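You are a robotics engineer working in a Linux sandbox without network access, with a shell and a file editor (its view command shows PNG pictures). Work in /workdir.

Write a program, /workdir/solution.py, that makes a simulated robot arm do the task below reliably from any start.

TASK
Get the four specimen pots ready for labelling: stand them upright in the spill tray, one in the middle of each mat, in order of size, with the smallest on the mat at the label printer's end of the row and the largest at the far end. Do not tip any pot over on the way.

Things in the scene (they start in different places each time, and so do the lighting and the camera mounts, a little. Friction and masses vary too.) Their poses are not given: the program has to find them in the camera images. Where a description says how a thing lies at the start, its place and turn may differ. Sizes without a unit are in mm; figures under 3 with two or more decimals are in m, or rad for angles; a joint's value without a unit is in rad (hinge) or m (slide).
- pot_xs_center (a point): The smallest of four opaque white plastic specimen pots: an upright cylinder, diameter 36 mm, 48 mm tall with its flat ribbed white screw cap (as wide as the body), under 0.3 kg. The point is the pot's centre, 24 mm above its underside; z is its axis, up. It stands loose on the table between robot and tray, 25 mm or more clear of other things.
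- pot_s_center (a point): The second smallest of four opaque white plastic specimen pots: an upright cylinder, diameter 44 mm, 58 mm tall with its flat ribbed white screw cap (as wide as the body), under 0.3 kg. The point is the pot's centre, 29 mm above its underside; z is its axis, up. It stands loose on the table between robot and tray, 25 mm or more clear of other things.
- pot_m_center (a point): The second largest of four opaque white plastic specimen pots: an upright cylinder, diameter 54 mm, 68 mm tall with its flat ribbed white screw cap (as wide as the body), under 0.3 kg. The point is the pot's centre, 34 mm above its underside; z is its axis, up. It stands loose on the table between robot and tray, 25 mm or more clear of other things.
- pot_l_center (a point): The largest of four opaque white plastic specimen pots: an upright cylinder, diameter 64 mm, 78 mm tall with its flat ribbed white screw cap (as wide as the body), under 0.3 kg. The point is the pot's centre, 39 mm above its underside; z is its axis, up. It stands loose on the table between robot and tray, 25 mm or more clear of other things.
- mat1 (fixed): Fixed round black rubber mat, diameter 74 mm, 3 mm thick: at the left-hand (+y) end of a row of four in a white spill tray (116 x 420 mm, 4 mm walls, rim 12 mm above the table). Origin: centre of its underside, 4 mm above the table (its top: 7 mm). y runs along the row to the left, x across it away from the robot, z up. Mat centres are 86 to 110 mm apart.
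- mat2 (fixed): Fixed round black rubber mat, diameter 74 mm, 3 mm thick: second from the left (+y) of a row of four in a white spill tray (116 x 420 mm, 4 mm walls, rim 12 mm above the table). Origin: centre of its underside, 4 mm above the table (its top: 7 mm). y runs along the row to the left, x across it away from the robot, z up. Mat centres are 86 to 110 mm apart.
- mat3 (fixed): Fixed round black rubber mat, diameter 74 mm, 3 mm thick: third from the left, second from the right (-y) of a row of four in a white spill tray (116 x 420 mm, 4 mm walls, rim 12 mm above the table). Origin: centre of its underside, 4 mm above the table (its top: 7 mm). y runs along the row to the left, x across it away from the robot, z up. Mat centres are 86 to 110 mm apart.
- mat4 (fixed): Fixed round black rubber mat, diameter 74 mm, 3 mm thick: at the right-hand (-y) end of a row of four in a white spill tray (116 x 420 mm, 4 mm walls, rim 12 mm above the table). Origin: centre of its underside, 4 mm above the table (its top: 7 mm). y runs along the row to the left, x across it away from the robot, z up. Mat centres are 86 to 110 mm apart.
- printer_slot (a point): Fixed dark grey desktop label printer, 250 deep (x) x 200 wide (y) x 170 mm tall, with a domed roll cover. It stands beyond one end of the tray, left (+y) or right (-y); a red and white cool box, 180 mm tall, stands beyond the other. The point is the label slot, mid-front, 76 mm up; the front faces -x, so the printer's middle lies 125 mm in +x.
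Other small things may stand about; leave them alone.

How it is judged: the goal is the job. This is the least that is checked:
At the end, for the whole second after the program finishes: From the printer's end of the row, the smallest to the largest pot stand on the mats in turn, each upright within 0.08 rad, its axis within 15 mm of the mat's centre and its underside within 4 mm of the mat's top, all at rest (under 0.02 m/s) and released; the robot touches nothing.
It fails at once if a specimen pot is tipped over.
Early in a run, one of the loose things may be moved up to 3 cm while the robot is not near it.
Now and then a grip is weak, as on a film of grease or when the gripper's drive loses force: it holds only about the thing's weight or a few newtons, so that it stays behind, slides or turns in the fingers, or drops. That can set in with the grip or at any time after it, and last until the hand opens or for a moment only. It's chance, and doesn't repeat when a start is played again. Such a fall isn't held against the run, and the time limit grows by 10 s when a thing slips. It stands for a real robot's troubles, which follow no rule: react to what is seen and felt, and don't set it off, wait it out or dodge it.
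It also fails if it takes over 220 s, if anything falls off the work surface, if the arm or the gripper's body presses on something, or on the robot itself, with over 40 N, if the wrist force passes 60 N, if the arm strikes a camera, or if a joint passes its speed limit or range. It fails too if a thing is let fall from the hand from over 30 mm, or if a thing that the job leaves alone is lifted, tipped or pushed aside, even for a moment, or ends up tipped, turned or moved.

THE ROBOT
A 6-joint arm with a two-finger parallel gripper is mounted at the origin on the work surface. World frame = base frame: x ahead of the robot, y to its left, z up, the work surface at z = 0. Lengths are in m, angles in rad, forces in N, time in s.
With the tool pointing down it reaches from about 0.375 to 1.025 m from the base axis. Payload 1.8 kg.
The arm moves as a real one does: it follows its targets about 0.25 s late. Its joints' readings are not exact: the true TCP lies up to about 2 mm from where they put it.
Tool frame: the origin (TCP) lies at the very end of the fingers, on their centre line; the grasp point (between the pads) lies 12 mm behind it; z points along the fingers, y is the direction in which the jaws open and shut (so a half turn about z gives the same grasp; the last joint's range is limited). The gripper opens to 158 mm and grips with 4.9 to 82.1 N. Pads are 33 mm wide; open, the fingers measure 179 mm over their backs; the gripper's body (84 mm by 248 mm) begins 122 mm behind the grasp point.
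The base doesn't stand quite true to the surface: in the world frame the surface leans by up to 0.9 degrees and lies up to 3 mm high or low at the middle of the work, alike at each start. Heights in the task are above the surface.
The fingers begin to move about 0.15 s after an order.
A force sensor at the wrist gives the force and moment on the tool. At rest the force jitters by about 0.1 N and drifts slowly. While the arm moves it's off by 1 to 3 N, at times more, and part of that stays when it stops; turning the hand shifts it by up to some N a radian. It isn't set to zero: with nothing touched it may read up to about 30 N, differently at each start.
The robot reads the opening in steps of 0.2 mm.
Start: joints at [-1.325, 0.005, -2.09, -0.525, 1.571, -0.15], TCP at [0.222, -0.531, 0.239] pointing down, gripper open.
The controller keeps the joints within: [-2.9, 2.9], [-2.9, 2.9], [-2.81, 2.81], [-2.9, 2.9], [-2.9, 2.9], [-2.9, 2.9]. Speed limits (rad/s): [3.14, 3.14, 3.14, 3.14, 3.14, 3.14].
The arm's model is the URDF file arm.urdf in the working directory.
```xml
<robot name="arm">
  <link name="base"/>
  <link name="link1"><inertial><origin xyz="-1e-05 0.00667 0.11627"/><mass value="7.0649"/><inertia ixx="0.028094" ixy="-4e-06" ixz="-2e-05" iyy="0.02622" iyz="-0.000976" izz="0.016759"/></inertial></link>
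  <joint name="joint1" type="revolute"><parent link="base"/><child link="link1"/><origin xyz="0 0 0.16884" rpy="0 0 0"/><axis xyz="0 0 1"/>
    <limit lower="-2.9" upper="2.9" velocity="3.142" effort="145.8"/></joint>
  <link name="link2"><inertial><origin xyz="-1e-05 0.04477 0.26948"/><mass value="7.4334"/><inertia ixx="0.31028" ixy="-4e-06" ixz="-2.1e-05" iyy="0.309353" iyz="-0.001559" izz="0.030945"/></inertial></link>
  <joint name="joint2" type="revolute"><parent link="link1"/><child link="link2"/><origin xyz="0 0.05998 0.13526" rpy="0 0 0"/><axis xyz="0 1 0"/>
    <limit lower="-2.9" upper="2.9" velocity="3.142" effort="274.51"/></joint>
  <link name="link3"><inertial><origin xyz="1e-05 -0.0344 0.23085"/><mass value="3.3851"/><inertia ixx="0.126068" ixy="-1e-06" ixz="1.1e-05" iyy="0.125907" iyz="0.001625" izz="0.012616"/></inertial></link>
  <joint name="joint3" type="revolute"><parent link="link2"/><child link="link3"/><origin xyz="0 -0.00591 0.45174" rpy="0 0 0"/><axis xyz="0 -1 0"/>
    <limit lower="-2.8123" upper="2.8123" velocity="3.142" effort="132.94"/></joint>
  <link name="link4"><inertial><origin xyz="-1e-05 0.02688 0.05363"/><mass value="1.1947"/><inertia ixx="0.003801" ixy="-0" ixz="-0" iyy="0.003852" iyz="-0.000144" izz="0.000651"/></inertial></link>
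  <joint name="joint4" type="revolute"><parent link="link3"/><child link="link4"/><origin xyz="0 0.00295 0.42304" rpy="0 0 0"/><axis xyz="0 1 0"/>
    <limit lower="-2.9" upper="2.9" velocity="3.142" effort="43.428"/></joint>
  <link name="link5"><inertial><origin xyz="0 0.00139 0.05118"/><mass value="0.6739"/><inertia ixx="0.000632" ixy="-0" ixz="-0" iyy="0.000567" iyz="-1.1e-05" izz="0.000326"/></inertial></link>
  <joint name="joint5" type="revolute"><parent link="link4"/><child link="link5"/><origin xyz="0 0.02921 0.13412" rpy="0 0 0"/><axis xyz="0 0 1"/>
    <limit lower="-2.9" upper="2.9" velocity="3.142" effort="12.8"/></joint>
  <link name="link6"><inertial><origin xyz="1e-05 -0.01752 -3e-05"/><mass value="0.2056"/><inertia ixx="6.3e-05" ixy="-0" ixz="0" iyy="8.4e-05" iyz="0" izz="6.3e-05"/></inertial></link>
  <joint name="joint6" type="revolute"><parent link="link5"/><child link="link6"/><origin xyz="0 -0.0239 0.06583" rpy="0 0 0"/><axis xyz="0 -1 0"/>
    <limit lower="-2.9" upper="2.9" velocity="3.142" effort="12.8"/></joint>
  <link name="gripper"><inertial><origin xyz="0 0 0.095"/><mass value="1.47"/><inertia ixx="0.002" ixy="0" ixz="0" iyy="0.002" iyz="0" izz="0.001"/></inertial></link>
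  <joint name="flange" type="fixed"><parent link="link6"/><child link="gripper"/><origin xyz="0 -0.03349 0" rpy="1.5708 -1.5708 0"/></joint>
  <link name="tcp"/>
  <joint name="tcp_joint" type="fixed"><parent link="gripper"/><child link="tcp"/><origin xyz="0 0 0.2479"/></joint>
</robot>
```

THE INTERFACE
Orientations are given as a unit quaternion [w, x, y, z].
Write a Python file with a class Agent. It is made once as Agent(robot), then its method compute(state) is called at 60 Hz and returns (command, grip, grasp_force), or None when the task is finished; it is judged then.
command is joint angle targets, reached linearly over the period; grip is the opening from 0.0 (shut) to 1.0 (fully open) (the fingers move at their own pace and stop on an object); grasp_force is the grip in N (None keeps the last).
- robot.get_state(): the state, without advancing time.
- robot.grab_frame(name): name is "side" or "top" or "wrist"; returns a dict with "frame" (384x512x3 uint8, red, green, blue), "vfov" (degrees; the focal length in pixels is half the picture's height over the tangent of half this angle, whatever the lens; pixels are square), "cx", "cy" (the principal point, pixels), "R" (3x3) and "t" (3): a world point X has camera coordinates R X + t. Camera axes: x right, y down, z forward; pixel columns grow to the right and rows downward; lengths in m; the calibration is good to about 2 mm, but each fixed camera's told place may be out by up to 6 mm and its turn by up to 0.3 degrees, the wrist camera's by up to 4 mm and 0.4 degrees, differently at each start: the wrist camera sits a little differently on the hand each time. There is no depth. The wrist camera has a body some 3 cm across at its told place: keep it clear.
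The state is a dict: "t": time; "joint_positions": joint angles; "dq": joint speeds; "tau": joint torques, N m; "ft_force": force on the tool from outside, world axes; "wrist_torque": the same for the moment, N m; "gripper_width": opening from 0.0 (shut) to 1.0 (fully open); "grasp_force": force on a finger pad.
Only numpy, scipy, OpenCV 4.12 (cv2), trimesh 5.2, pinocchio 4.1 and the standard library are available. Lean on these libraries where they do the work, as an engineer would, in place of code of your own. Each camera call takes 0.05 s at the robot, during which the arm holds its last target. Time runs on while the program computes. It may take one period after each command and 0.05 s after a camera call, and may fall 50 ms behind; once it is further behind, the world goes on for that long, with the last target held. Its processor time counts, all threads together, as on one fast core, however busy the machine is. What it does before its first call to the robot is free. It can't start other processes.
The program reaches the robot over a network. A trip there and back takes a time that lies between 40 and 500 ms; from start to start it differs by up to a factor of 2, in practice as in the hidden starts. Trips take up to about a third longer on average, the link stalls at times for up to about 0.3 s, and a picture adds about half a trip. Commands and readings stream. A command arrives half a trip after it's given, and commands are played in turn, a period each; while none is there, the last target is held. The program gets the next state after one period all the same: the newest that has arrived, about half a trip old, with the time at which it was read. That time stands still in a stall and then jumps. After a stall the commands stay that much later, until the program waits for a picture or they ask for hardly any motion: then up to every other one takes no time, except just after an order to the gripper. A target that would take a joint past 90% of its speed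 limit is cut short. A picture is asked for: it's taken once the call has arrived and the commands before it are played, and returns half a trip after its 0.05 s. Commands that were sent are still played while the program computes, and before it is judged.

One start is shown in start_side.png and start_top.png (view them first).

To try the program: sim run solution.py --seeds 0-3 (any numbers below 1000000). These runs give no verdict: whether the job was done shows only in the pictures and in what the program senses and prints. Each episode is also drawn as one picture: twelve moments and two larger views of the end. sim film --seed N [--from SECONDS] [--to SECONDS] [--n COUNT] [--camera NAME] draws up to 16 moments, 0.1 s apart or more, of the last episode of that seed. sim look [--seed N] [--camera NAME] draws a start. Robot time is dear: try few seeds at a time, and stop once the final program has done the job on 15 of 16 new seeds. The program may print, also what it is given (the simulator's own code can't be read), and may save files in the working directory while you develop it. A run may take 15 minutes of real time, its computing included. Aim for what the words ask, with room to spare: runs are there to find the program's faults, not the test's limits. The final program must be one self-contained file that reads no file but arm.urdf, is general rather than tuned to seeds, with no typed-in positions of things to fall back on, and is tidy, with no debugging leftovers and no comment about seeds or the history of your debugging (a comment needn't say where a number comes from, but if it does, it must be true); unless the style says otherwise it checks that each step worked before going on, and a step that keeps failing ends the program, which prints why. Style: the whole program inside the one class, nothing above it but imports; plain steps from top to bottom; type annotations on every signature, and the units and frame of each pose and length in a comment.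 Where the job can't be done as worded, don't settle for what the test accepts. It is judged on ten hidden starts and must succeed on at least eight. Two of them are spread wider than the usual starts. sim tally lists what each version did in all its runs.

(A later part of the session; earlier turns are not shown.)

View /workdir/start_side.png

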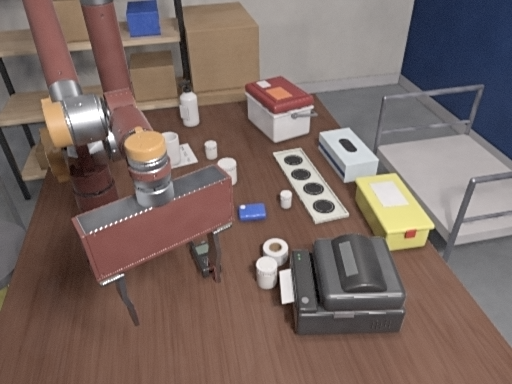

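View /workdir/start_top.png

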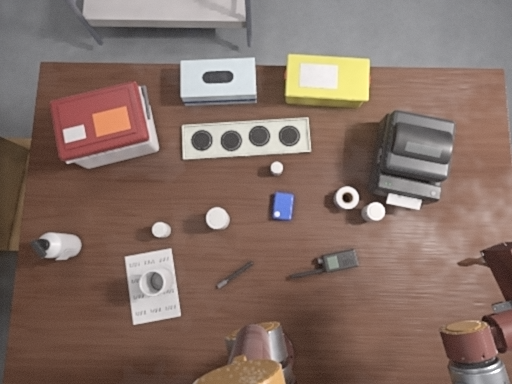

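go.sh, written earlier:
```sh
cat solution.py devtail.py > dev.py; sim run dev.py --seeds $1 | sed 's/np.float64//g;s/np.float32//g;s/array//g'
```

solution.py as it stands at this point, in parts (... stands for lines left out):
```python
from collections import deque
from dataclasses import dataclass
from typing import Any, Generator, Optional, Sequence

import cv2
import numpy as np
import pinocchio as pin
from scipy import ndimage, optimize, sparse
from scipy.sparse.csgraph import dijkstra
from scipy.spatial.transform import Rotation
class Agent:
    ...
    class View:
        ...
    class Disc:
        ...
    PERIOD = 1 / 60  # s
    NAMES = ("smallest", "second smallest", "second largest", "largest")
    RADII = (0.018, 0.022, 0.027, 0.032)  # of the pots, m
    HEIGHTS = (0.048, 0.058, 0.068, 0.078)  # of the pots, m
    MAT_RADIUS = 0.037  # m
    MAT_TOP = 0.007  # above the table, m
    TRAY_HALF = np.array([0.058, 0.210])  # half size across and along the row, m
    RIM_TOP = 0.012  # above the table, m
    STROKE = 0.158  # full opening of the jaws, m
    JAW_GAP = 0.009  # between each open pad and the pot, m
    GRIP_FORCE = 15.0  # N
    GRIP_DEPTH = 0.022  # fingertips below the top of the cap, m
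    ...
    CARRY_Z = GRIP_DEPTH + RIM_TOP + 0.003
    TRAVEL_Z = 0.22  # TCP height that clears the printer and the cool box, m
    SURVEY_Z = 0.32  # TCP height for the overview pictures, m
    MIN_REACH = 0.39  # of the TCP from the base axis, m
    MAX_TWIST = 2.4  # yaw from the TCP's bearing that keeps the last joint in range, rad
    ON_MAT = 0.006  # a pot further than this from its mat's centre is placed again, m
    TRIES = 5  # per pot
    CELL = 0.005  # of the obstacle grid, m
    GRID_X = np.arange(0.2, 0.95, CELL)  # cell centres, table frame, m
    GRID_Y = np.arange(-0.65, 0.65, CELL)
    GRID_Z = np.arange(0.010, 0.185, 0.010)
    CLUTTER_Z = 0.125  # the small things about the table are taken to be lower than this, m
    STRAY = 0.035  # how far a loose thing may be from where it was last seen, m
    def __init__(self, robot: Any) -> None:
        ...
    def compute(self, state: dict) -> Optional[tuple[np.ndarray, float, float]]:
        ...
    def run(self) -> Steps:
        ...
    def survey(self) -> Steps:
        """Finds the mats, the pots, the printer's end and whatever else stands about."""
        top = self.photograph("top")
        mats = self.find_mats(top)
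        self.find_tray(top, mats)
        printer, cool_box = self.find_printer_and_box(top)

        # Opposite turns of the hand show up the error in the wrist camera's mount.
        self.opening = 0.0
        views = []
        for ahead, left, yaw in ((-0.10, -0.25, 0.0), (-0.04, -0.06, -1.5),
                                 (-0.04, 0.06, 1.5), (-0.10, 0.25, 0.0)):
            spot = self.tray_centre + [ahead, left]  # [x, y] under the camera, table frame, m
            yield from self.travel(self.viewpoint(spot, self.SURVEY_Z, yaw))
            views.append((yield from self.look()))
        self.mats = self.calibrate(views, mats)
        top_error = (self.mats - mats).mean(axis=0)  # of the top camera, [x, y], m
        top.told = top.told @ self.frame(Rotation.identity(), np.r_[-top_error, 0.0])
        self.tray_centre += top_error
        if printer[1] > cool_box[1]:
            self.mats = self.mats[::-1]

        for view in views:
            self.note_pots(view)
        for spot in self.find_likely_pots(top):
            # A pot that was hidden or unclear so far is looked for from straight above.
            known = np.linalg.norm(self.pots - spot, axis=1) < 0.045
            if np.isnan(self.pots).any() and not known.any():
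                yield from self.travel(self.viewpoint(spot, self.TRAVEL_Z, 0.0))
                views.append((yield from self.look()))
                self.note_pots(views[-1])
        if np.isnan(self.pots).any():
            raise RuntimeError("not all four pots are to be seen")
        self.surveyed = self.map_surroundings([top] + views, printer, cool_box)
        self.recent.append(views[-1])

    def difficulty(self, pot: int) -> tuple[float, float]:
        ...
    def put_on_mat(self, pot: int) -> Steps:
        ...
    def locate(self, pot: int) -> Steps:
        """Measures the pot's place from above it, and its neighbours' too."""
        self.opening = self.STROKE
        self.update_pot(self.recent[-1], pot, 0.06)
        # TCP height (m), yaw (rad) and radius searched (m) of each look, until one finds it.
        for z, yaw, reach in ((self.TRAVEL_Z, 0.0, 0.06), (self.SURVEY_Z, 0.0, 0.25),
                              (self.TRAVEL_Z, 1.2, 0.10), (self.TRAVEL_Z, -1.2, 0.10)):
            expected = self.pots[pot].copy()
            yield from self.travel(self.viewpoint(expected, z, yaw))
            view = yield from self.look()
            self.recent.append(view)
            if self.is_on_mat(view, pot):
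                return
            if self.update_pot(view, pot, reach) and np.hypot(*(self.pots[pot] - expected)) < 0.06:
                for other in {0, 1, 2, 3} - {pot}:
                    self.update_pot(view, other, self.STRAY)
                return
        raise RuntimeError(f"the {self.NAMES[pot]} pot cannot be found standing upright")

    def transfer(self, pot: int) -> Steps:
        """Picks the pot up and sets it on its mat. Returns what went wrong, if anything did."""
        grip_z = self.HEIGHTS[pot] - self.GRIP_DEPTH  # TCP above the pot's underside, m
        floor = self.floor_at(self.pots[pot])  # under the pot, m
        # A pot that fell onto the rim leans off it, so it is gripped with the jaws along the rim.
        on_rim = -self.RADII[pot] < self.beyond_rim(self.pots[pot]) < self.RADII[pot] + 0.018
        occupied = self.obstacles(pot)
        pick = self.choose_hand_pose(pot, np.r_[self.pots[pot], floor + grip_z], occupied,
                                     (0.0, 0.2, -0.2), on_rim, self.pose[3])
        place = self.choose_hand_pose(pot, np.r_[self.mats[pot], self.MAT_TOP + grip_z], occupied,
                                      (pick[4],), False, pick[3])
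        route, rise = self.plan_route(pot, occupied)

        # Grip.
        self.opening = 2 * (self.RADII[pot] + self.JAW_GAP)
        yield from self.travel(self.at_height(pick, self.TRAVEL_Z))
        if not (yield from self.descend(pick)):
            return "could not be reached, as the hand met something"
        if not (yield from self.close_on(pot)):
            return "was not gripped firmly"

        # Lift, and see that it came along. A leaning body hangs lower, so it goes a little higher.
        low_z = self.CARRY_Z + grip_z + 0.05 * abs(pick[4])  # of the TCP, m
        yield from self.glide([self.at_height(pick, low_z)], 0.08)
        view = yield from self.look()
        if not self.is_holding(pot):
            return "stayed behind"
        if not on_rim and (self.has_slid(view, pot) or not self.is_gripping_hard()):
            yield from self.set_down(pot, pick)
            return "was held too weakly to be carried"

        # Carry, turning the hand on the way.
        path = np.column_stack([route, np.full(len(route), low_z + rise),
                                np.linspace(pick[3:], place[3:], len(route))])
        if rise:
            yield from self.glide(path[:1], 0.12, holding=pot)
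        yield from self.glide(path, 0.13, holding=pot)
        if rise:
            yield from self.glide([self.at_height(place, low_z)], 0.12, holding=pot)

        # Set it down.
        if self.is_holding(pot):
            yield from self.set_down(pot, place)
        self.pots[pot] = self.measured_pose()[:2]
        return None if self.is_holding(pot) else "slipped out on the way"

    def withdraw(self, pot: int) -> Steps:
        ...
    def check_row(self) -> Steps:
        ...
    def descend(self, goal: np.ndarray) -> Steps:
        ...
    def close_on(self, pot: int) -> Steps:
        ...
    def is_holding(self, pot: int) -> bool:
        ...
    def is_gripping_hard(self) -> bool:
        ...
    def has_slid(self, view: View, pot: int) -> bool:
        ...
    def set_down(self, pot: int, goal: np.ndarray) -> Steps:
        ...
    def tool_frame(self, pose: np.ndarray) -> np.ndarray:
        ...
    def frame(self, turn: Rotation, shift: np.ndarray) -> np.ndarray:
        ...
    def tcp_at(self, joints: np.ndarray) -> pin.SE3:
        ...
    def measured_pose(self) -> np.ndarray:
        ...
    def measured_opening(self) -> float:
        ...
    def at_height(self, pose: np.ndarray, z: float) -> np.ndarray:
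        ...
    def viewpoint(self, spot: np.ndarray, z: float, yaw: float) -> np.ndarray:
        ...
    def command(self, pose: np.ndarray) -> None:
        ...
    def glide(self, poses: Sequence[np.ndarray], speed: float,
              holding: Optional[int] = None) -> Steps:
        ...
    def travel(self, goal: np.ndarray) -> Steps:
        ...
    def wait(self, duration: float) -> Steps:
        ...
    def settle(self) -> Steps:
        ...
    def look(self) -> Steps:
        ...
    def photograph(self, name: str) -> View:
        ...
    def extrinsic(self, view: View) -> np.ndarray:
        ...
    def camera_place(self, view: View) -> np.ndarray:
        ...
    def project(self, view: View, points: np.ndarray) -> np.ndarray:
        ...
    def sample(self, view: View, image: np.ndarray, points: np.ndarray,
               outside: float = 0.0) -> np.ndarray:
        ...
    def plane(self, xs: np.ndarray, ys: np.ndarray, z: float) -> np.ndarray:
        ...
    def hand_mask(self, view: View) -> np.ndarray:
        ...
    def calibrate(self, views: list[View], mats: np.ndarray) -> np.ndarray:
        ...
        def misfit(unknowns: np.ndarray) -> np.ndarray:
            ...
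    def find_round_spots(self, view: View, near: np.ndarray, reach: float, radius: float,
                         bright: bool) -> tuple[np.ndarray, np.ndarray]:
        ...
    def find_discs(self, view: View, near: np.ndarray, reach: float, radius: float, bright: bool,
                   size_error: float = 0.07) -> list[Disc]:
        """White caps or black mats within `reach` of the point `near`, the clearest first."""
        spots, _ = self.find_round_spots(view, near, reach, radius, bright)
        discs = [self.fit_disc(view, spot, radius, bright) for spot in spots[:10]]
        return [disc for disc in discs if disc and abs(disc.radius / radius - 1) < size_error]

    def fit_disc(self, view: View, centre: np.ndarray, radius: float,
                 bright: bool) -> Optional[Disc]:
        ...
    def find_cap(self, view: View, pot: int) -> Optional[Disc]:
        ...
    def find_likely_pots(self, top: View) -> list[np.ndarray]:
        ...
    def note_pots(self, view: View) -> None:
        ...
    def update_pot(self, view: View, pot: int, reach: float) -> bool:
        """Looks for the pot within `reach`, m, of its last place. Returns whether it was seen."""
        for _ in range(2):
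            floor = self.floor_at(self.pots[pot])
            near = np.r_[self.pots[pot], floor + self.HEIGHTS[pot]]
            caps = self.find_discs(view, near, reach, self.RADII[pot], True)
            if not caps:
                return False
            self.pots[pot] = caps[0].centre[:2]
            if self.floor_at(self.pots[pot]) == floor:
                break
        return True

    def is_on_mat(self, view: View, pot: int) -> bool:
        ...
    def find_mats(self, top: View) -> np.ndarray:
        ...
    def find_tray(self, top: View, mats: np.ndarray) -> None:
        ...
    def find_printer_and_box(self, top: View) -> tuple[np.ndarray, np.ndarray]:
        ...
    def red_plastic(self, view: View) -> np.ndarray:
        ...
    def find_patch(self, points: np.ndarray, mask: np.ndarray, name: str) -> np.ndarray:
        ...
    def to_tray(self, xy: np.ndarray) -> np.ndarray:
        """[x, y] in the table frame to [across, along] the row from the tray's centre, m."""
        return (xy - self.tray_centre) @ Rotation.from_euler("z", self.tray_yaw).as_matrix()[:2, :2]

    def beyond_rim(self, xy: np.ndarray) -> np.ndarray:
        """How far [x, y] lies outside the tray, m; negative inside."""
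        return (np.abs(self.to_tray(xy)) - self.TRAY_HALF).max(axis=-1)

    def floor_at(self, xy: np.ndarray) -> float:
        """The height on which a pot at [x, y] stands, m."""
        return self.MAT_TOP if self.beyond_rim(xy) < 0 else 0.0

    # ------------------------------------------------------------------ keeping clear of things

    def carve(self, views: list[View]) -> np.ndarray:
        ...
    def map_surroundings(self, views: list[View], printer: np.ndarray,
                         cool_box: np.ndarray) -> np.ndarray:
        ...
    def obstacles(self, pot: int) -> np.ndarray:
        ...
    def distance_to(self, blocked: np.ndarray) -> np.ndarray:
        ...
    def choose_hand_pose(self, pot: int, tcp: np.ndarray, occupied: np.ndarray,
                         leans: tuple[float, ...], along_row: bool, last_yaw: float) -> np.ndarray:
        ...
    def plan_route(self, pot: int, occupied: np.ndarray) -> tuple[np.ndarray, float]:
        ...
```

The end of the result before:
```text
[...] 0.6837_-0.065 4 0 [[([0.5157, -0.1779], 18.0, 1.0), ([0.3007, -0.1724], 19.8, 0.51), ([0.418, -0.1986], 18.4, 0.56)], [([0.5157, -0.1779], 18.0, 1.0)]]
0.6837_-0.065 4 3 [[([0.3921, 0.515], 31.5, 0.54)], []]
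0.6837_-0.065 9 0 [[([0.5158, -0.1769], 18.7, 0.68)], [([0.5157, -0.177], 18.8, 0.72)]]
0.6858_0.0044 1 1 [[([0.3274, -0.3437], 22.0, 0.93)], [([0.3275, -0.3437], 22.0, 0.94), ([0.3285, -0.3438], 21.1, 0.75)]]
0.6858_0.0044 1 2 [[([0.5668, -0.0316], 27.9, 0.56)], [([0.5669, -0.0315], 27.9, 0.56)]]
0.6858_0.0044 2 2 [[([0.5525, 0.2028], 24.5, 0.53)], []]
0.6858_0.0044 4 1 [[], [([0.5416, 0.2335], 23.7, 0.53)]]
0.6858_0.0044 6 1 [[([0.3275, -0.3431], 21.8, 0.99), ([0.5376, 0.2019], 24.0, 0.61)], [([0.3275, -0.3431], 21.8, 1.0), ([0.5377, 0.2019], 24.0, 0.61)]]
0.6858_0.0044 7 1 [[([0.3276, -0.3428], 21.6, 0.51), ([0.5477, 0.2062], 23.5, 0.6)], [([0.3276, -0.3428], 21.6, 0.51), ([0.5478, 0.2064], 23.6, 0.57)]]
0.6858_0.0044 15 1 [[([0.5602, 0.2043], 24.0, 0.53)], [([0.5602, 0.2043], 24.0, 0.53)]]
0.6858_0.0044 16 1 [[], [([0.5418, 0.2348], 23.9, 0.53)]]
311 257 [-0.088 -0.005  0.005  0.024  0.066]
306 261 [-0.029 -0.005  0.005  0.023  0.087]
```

```bash
cd /workdir; python3 - <<'E'
s=open('solution.py').read()
def rep(a,b):
    global s
    assert s.count(a)==1,a
    s=s.replace(a,b)
def between(a,b,new):
    global s
    i=s.index(a); j=s.index(b,i); s=s[:i]+new+s[j:]
rep("        return [disc for disc in discs if disc and abs(disc.radius / radius - 1) < size_error]\n",
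"""        discs = [disc for disc in discs if disc and abs(disc.radius / radius - 1) < size_error]
        return sorted(discs, key=attrgetter("support"), reverse=True)
""")
rep("from typing","from itertools import product\nfrom operator import attrgetter\nfrom typing")
rep("size_error: float = 0.07","size_error: float = 0.08")
rep('''            caps = self.find_discs(view, near, reach, self.RADII[pot], True)
            if not caps:
''','''            # By the tray a cap may lean or merge with the white, so less of its outline must do.
            caps = [cap for cap in self.find_discs(view, near, reach, self.RADII[pot], True)
                    if cap.support > 0.68 or self.is_by_tray(pot, cap.centre[:2])]
            if not caps:
''')
rep('''    def floor_at(''','''    def is_by_tray(self, pot: int, xy: np.ndarray) -> bool:
        """Whether the pot, with its cap at [x, y], is in the tray or may be leaning off its rim."""
        return self.beyond_rim(xy) < self.RADII[pot] + 0.018

    def floor_at(''')
rep("on_rim = -self.RADII[pot] < self.beyond_rim(self.pots[pot]) < self.RADII[pot] + 0.018","on_rim = (self.is_by_tray(pot, self.pots[pot])\n                  and self.beyond_rim(self.pots[pot]) > -self.RADII[pot])")
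rep('''                    self.update_pot(view, other, self.STRAY)
''','''                    if not self.is_by_tray(other, self.pots[other]):
                        self.update_pot(view, other, self.STRAY)
''')
rep("        for spot in self.find_likely_pots(top):","        for z, spot in product((self.TRAVEL_Z, self.SURVEY_Z), self.find_likely_pots(top)):")
rep("self.viewpoint(spot, self.TRAVEL_Z, 0.0)","self.viewpoint(spot, z, 0.0)")
open('solution.py','w').write(s)
E
awk 'length>100{print FILENAME": "FNR}' solution.py; sh go.sh 100,106,107,212,218,248,257,258 | grep -v "onmat.*True"
```

```text
seed 100: ran (120.43 s, 3.95 s of it while the program computed)
  peaks (forces smoothed over 0.04 s; joint_speed as a share of its limit): {'wrist_N': 23.59, 'joint_speed': 0.67}
  printed:
    13.3 fix [1.8 1.6 1.6] [-0.16 -0.17  0.23] lean [-0.66 -0.22] z -3.8 pots [[0.502, 0.415], [0.522, -0.308], [0.398, -0.091], [0.387, -0.372]]
    17.5 == locate 0 moved [ 0.2 -1. ]
    17.5  route 0.0 63 [([-0.12, -0.2 ]), ([-1.44, -0.2 ])]
    38.0  down dz -0.9 dF 17.9 grip 15.0
    44.5 == locate 2 moved [-0.3  0.8]
    44.5  route 0.0 44 [([-1.44,  0.  ]), ([-1.44,  0.  ])]
    62.3  down dz 0.4 dF 20.2 grip 15.0
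    68.6 == locate 1 moved [-1.  -0.2]
    68.6  route 0.0 73 [([-1.2,  0. ]), ([-1.44,  0.  ])]
    86.9  down dz 1.2 dF 13.6 grip 15.0
    93.5 == locate 3 moved [-0.2  0.4]
    93.5  route 0.0 65 [([-1.32,  0.  ]), ([-1.44,  0.  ])]
    111.8  down dz 0.9 dF 14.2 grip 15.0
    Done: the four pots stand on their mats.
    data/run_0.5880_-0.0078_15099.pkl
seed 106: ran (119.77 s, 4.25 s of it while the program computed)
  peaks (forces smoothed over 0.04 s; joint_speed as a share of its limit): {'wrist_N': 27.48, 'joint_speed': 0.67}
  printed:
    12.5 fix [ 2.2 -0.6  0.7] [-0.09 -0.37  0.11] lean [-0.44 -0.12] z -2.8 pots [[0.484, 0.313], [0.419, -0.116], [0.368, 0.302], [0.533, -0.353]]
    16.1 == locate 0 moved [ 0.4 -0.1]
    16.1  route 0.0 27 [([ 1.2, -0.2]), ([ 1.68, -0.2 ])]
    The smallest pot stayed behind.
    28.3 == locate 0 moved [-1.9  0.7]
    28.3  route 0.0 27 [([1.08, 0.  ]), ([1.68, 0.  ])]
    44.0  down dz -0.3 dF 20.8 grip 15.0
    50.3 == locate 2 moved [0.5 0.6]
    50.3  route 0.0 73 [([-0.48,  0.  ]), ([-1.44,  0.  ])]
    67.0  down dz -0.9 dF 21.0 grip 15.0
    72.9 == locate 1 moved [-0.3  0.5]
    72.9  route 0.0 59 [([1.44, 0.  ]), ([1.68, 0.  ])]
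    89.8  down dz 0.1 dF 24.2 grip 15.0
    95.8 == locate 3 moved [-1.3  0.4]
    95.8  route 0.0 56 [([-0.72,  0.  ]), ([-1.44,  0.  ])]
    111.8  down dz 0.4 dF 17.7 grip 15.0
    Done: the four pots stand on their mats.
    data/run_0.5282_0.0524_15099.pkl
seed 107: ran (105.06 s, 4.06 s of it while the program computed)
  peaks (forces smoothed over 0.04 s; joint_speed as a share of its limit): {'wrist_N': 13.28, 'joint_speed': 0.6}
  printed:
    11.8 fix [ 1.5 -0.   1.4] [ 0.07 -0.17 -0.32] lean [-0.7   0.09] z -4.8 pots [[0.549, -0.104], [0.517, -0.194], [0.389, 0.266], [0.353, -0.292]]
    15.9 == locate 0 moved [-0.2  0.2]
    15.9  route 0.0 35 [([1.44, 0.  ]), ([1.44, 0.  ])]
    30.9  down dz 0.0 dF 12.0 grip 15.0
    36.5 == locate 1 moved [0.2 0.2]
    36.5  route 0.0 39 [([1.44, 0.  ]), ([1.44, 0.  ])]
    51.6  down dz 0.0 dF 9.1 grip 15.0
    57.4 == locate 3 moved [-0.3  0.2]
    57.4  route 0.0 60 [([1.44, 0.  ]), ([1.56, 0.  ])]
    72.8  down dz 0.5 dF 12.3 grip 15.0
    78.9 == locate 2 moved [-0.5  0. ]
    78.9  route 0.125 91 [([0., 0.]), ([1.44, 0.  ])]
    97.6  down dz 1.5 dF 9.9 grip 15.0
    Done: the four pots stand on their mats.
    data/run_0.6600_-0.1135_15084.pkl
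seed 212: ran (125.82 s, 4.32 s of it while the program computed)
  peaks (forces smoothed over 0.04 s; joint_speed as a share of its limit): {'wrist_N': 24.16, 'joint_speed': 0.65}
  printed:
    12.0 fix [-0.9  2.7  1.8] [-0.48 -0.11 -0.12] lean [-0.84 -0.11] z -3.5 pots [[0.413, 0.339], [0.43, -0.363], [0.424, 0.175], [0.417, -0.09]]
    15.7 == locate 2 moved [-0.   0.6]
    15.7  route 0.0 49 [([-1.44,  0.  ]), ([-1.44,  0.  ])]
    31.1  down dz 0.5 dF 20.5 grip 15.0
    36.6 == locate 0 moved [ 0.1 -0.5]
    36.6  route 0.0 34 [([0.84, 0.  ]), ([1.68, 0.  ])]
    51.3  down dz 0.5 dF 19.7 grip 15.0
    57.1 == locate 3 moved [-0.1 -0.1]
    57.1  route 0.0 39 [([-1.44,  0.  ]), ([-1.44,  0.  ])]
    The largest pot slipped out on the way.
    68.9 == locate 3 moved [-16.1  -0.8]
    68.9  route 0.0 42 [([-1.44,  0.  ]), ([-1.44,  0.  ])]
    The largest pot stayed behind.
    80.6 == locate 3 moved [-13.5  -0.8]
    80.6  route 0.0 45 [([-1.44,  0.  ]), ([-1.44,  0.  ])]
    95.4  down dz 1.0 dF 19.6 grip 15.0
    100.7 == locate 1 moved [-0.7 -0. ]
    100.7  route 0.0 116 [([-1.44,  0.  ]), ([-1.44,  0.  ])]
    118.3  down dz 1.1 dF 20.7 grip 15.0
    Done: the four pots stand on their mats.
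    data/run_0.5793_0.0473_15117.pkl
seed 218: ran (116.02 s, 3.99 s of it while the program computed)
  peaks (forces smoothed over 0.04 s; joint_speed as a share of its limit): {'wrist_N': 23.27, 'joint_speed': 0.62}
  printed:
    13.2 fix [ 2.9 -0.5  1.2] [-0.01 -0.01  0.16] lean [-0.8  -0.07] z -4.8 pots [[0.552, -0.187], [0.438, 0.25], [0.454, 0.061], [0.474, 0.44]]
    17.0 == locate 1 moved [0.2 0.3]
    17.0  route 0.0 73 [([1.56, 0.  ]), ([1.8, 0. ])]
    36.4  down dz 0.6 dF 17.4 grip 15.0
    43.0 == locate 2 moved [0.1 0.4]
    43.0  route 0.0 38 [([-1.32,  0.  ]), ([-1.32,  0.  ])]
    59.9  down dz 0.7 dF 18.9 grip 15.0
    66.0 == locate 0 moved [-0.5  0.4]
    66.0  route 0.0 30 [([-1.44,  0.  ]), ([-1.32,  0.  ])]
    83.0  down dz 0.6 dF 15.1 grip 15.0
    90.0 == locate 3 moved [ 0.  -1.2]
    90.0  route 0.0 65 [([0.12, 0.  ]), ([-1.32,  0.  ])]
    107.5  down dz 0.1 dF 16.7 grip 15.0
    Done: the four pots stand on their mats.
    data/run_0.6415_-0.0107_15176.pkl
seed 248: ran (105.44 s, 3.81 s of it while the program computed)
  peaks (forces smoothed over 0.04 s; joint_speed as a share of its limit): {'wrist_N': 19.69, 'joint_speed': 0.61}
  printed:
    12.4 fix [ 2.4 -2.9  0.8] [-0.01 -0.02  0.01] lean [-0.91 -0.13] z -3.5 pots [[0.533, -0.06], [0.531, -0.19], [0.355, -0.431], [0.499, 0.025]]
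    16.5 == locate 3 moved [0.1 0.9]
    16.5  route 0.0 52 [([1.44, 0.  ]), ([0.6, 0. ])]
    31.3  down dz 7.1 dF 16.3 grip 15.0
    37.0 == locate 1 moved [-0.4  0.2]
    37.0  route 0.0 52 [([1.44, 0.  ]), ([1.44, 0.  ])]
    52.6  down dz 1.2 dF 14.8 grip 15.0
    58.2 == locate 0 moved [-0.  -0.1]
    58.2  route 0.0 32 [([1.44, 0.  ]), ([1.44, 0.  ])]
    73.2  down dz 0.9 dF 17.4 grip 15.0
    79.2 == locate 2 moved [-1.2  0.3]
    79.2  route 0.0 128 [([1.44, 0.  ]), ([1.44, 0.  ])]
    97.8  down dz 2.6 dF 13.5 grip 15.0
    Done: the four pots stand on their mats.
    data/run_0.6814_0.0625_15184.pkl
seed 257: ran (111.03 s, 3.91 s of it while the program computed)
  peaks (forces smoothed over 0.04 s; joint_speed as a share of its limit): {'wrist_N': 21.17, 'joint_speed': 0.62}
  printed:
    12.3 fix [2.7 2.5 1.4] [0.03 0.06 0.06] lean [-0.73  0.12] z -2.3 pots [[0.305, -0.305], [0.402, 0.373], [0.461, 0.12], [0.433, -0.092]]
    15.9 == locate 2 moved [-0.1  0.3]
    15.9  route 0.0 62 [([1.44, 0.  ]), ([1.32, 0.  ])]
    32.3  down dz 1.2 dF 18.0 grip 15.0
    38.0 == locate 3 moved [0.2 0.4]
    38.0  route 0.0 36 [([1.2, 0. ]), ([1.08, 0.  ])]
    53.3  down dz 0.8 dF 18.9 grip 15.0
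    58.7 == locate 0 moved [-0.3 -0. ]
    58.7  route 0.0 86 [([-1.68,  0.  ]), ([-1.92,  0.  ])]
    77.3  down dz -0.2 dF 13.4 grip 15.0
    83.6 == locate 1 moved [ 0.1 -0.3]
    83.6  route 0.125 89 [([0.12, 0.  ]), ([1.2, 0. ])]
    103.1  down dz 1.5 dF 16.5 grip 15.0
    Done: the four pots stand on their mats.
    data/run_0.5828_-0.1018_15186.pkl
seed 258: ran (106.62 s, 3.98 s of it while the program computed)
  peaks (forces smoothed over 0.04 s; joint_speed as a share of its limit): {'wrist_N': 16.88, 'joint_speed': 0.62}
  printed:
    12.0 fix [2.5 0.2 1.4] [-0.15 -0.36  0.14] lean [-0.74  0.2 ] z -4.5 pots [[0.425, 0.128], [0.499, -0.425], [0.44, 0.231], [0.442, -0.03]]
    15.9 == locate 3 moved [0.1 0.2]
    15.9  route 0.0 40 [([1.32, 0.  ]), ([1.32, 0.  ])]
    31.2  down dz 0.3 dF 14.9 grip 15.0
    36.6 == locate 0 moved [ 0.1 -0.3]
    36.6  route 0.0 80 [([0.12, 0.  ]), ([1.32, 0.  ])]
    52.1  down dz 2.0 dF 13.3 grip 15.0
    58.2 == locate 2 moved [ 0.  -0.3]
    58.2  route 0.0 65 [([1.32, 0.  ]), ([1.32, 0.  ])]
    74.6  down dz 1.6 dF 15.5 grip 15.0
    80.1 == locate 1 moved [-0.6  0.2]
    80.1  route 0.0 72 [([-0.84, -0.2 ]), ([-1.8, -0.2])]
    98.8  down dz -1.2 dF 13.2 grip 15.0
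    Done: the four pots stand on their mats.
    data/run_0.5812_-0.1063_15199.pkl
seed 100 drawn, picture: /workdir/pics/film_31_100.png
seed 106 drawn, picture: /workdir/pics/film_31_106.png
seed 107 drawn, picture: /workdir/pics/film_31_107.png
seed 212 drawn, picture: /workdir/pics/film_31_212.png
seed 218 drawn, picture: /workdir/pics/film_31_218.png
seed 248 drawn, picture: /workdir/pics/film_31_248.png
seed 257 drawn, picture: /workdir/pics/film_31_257.png
seed 258 drawn, picture: /workdir/pics/film_31_258.png
8 run
```

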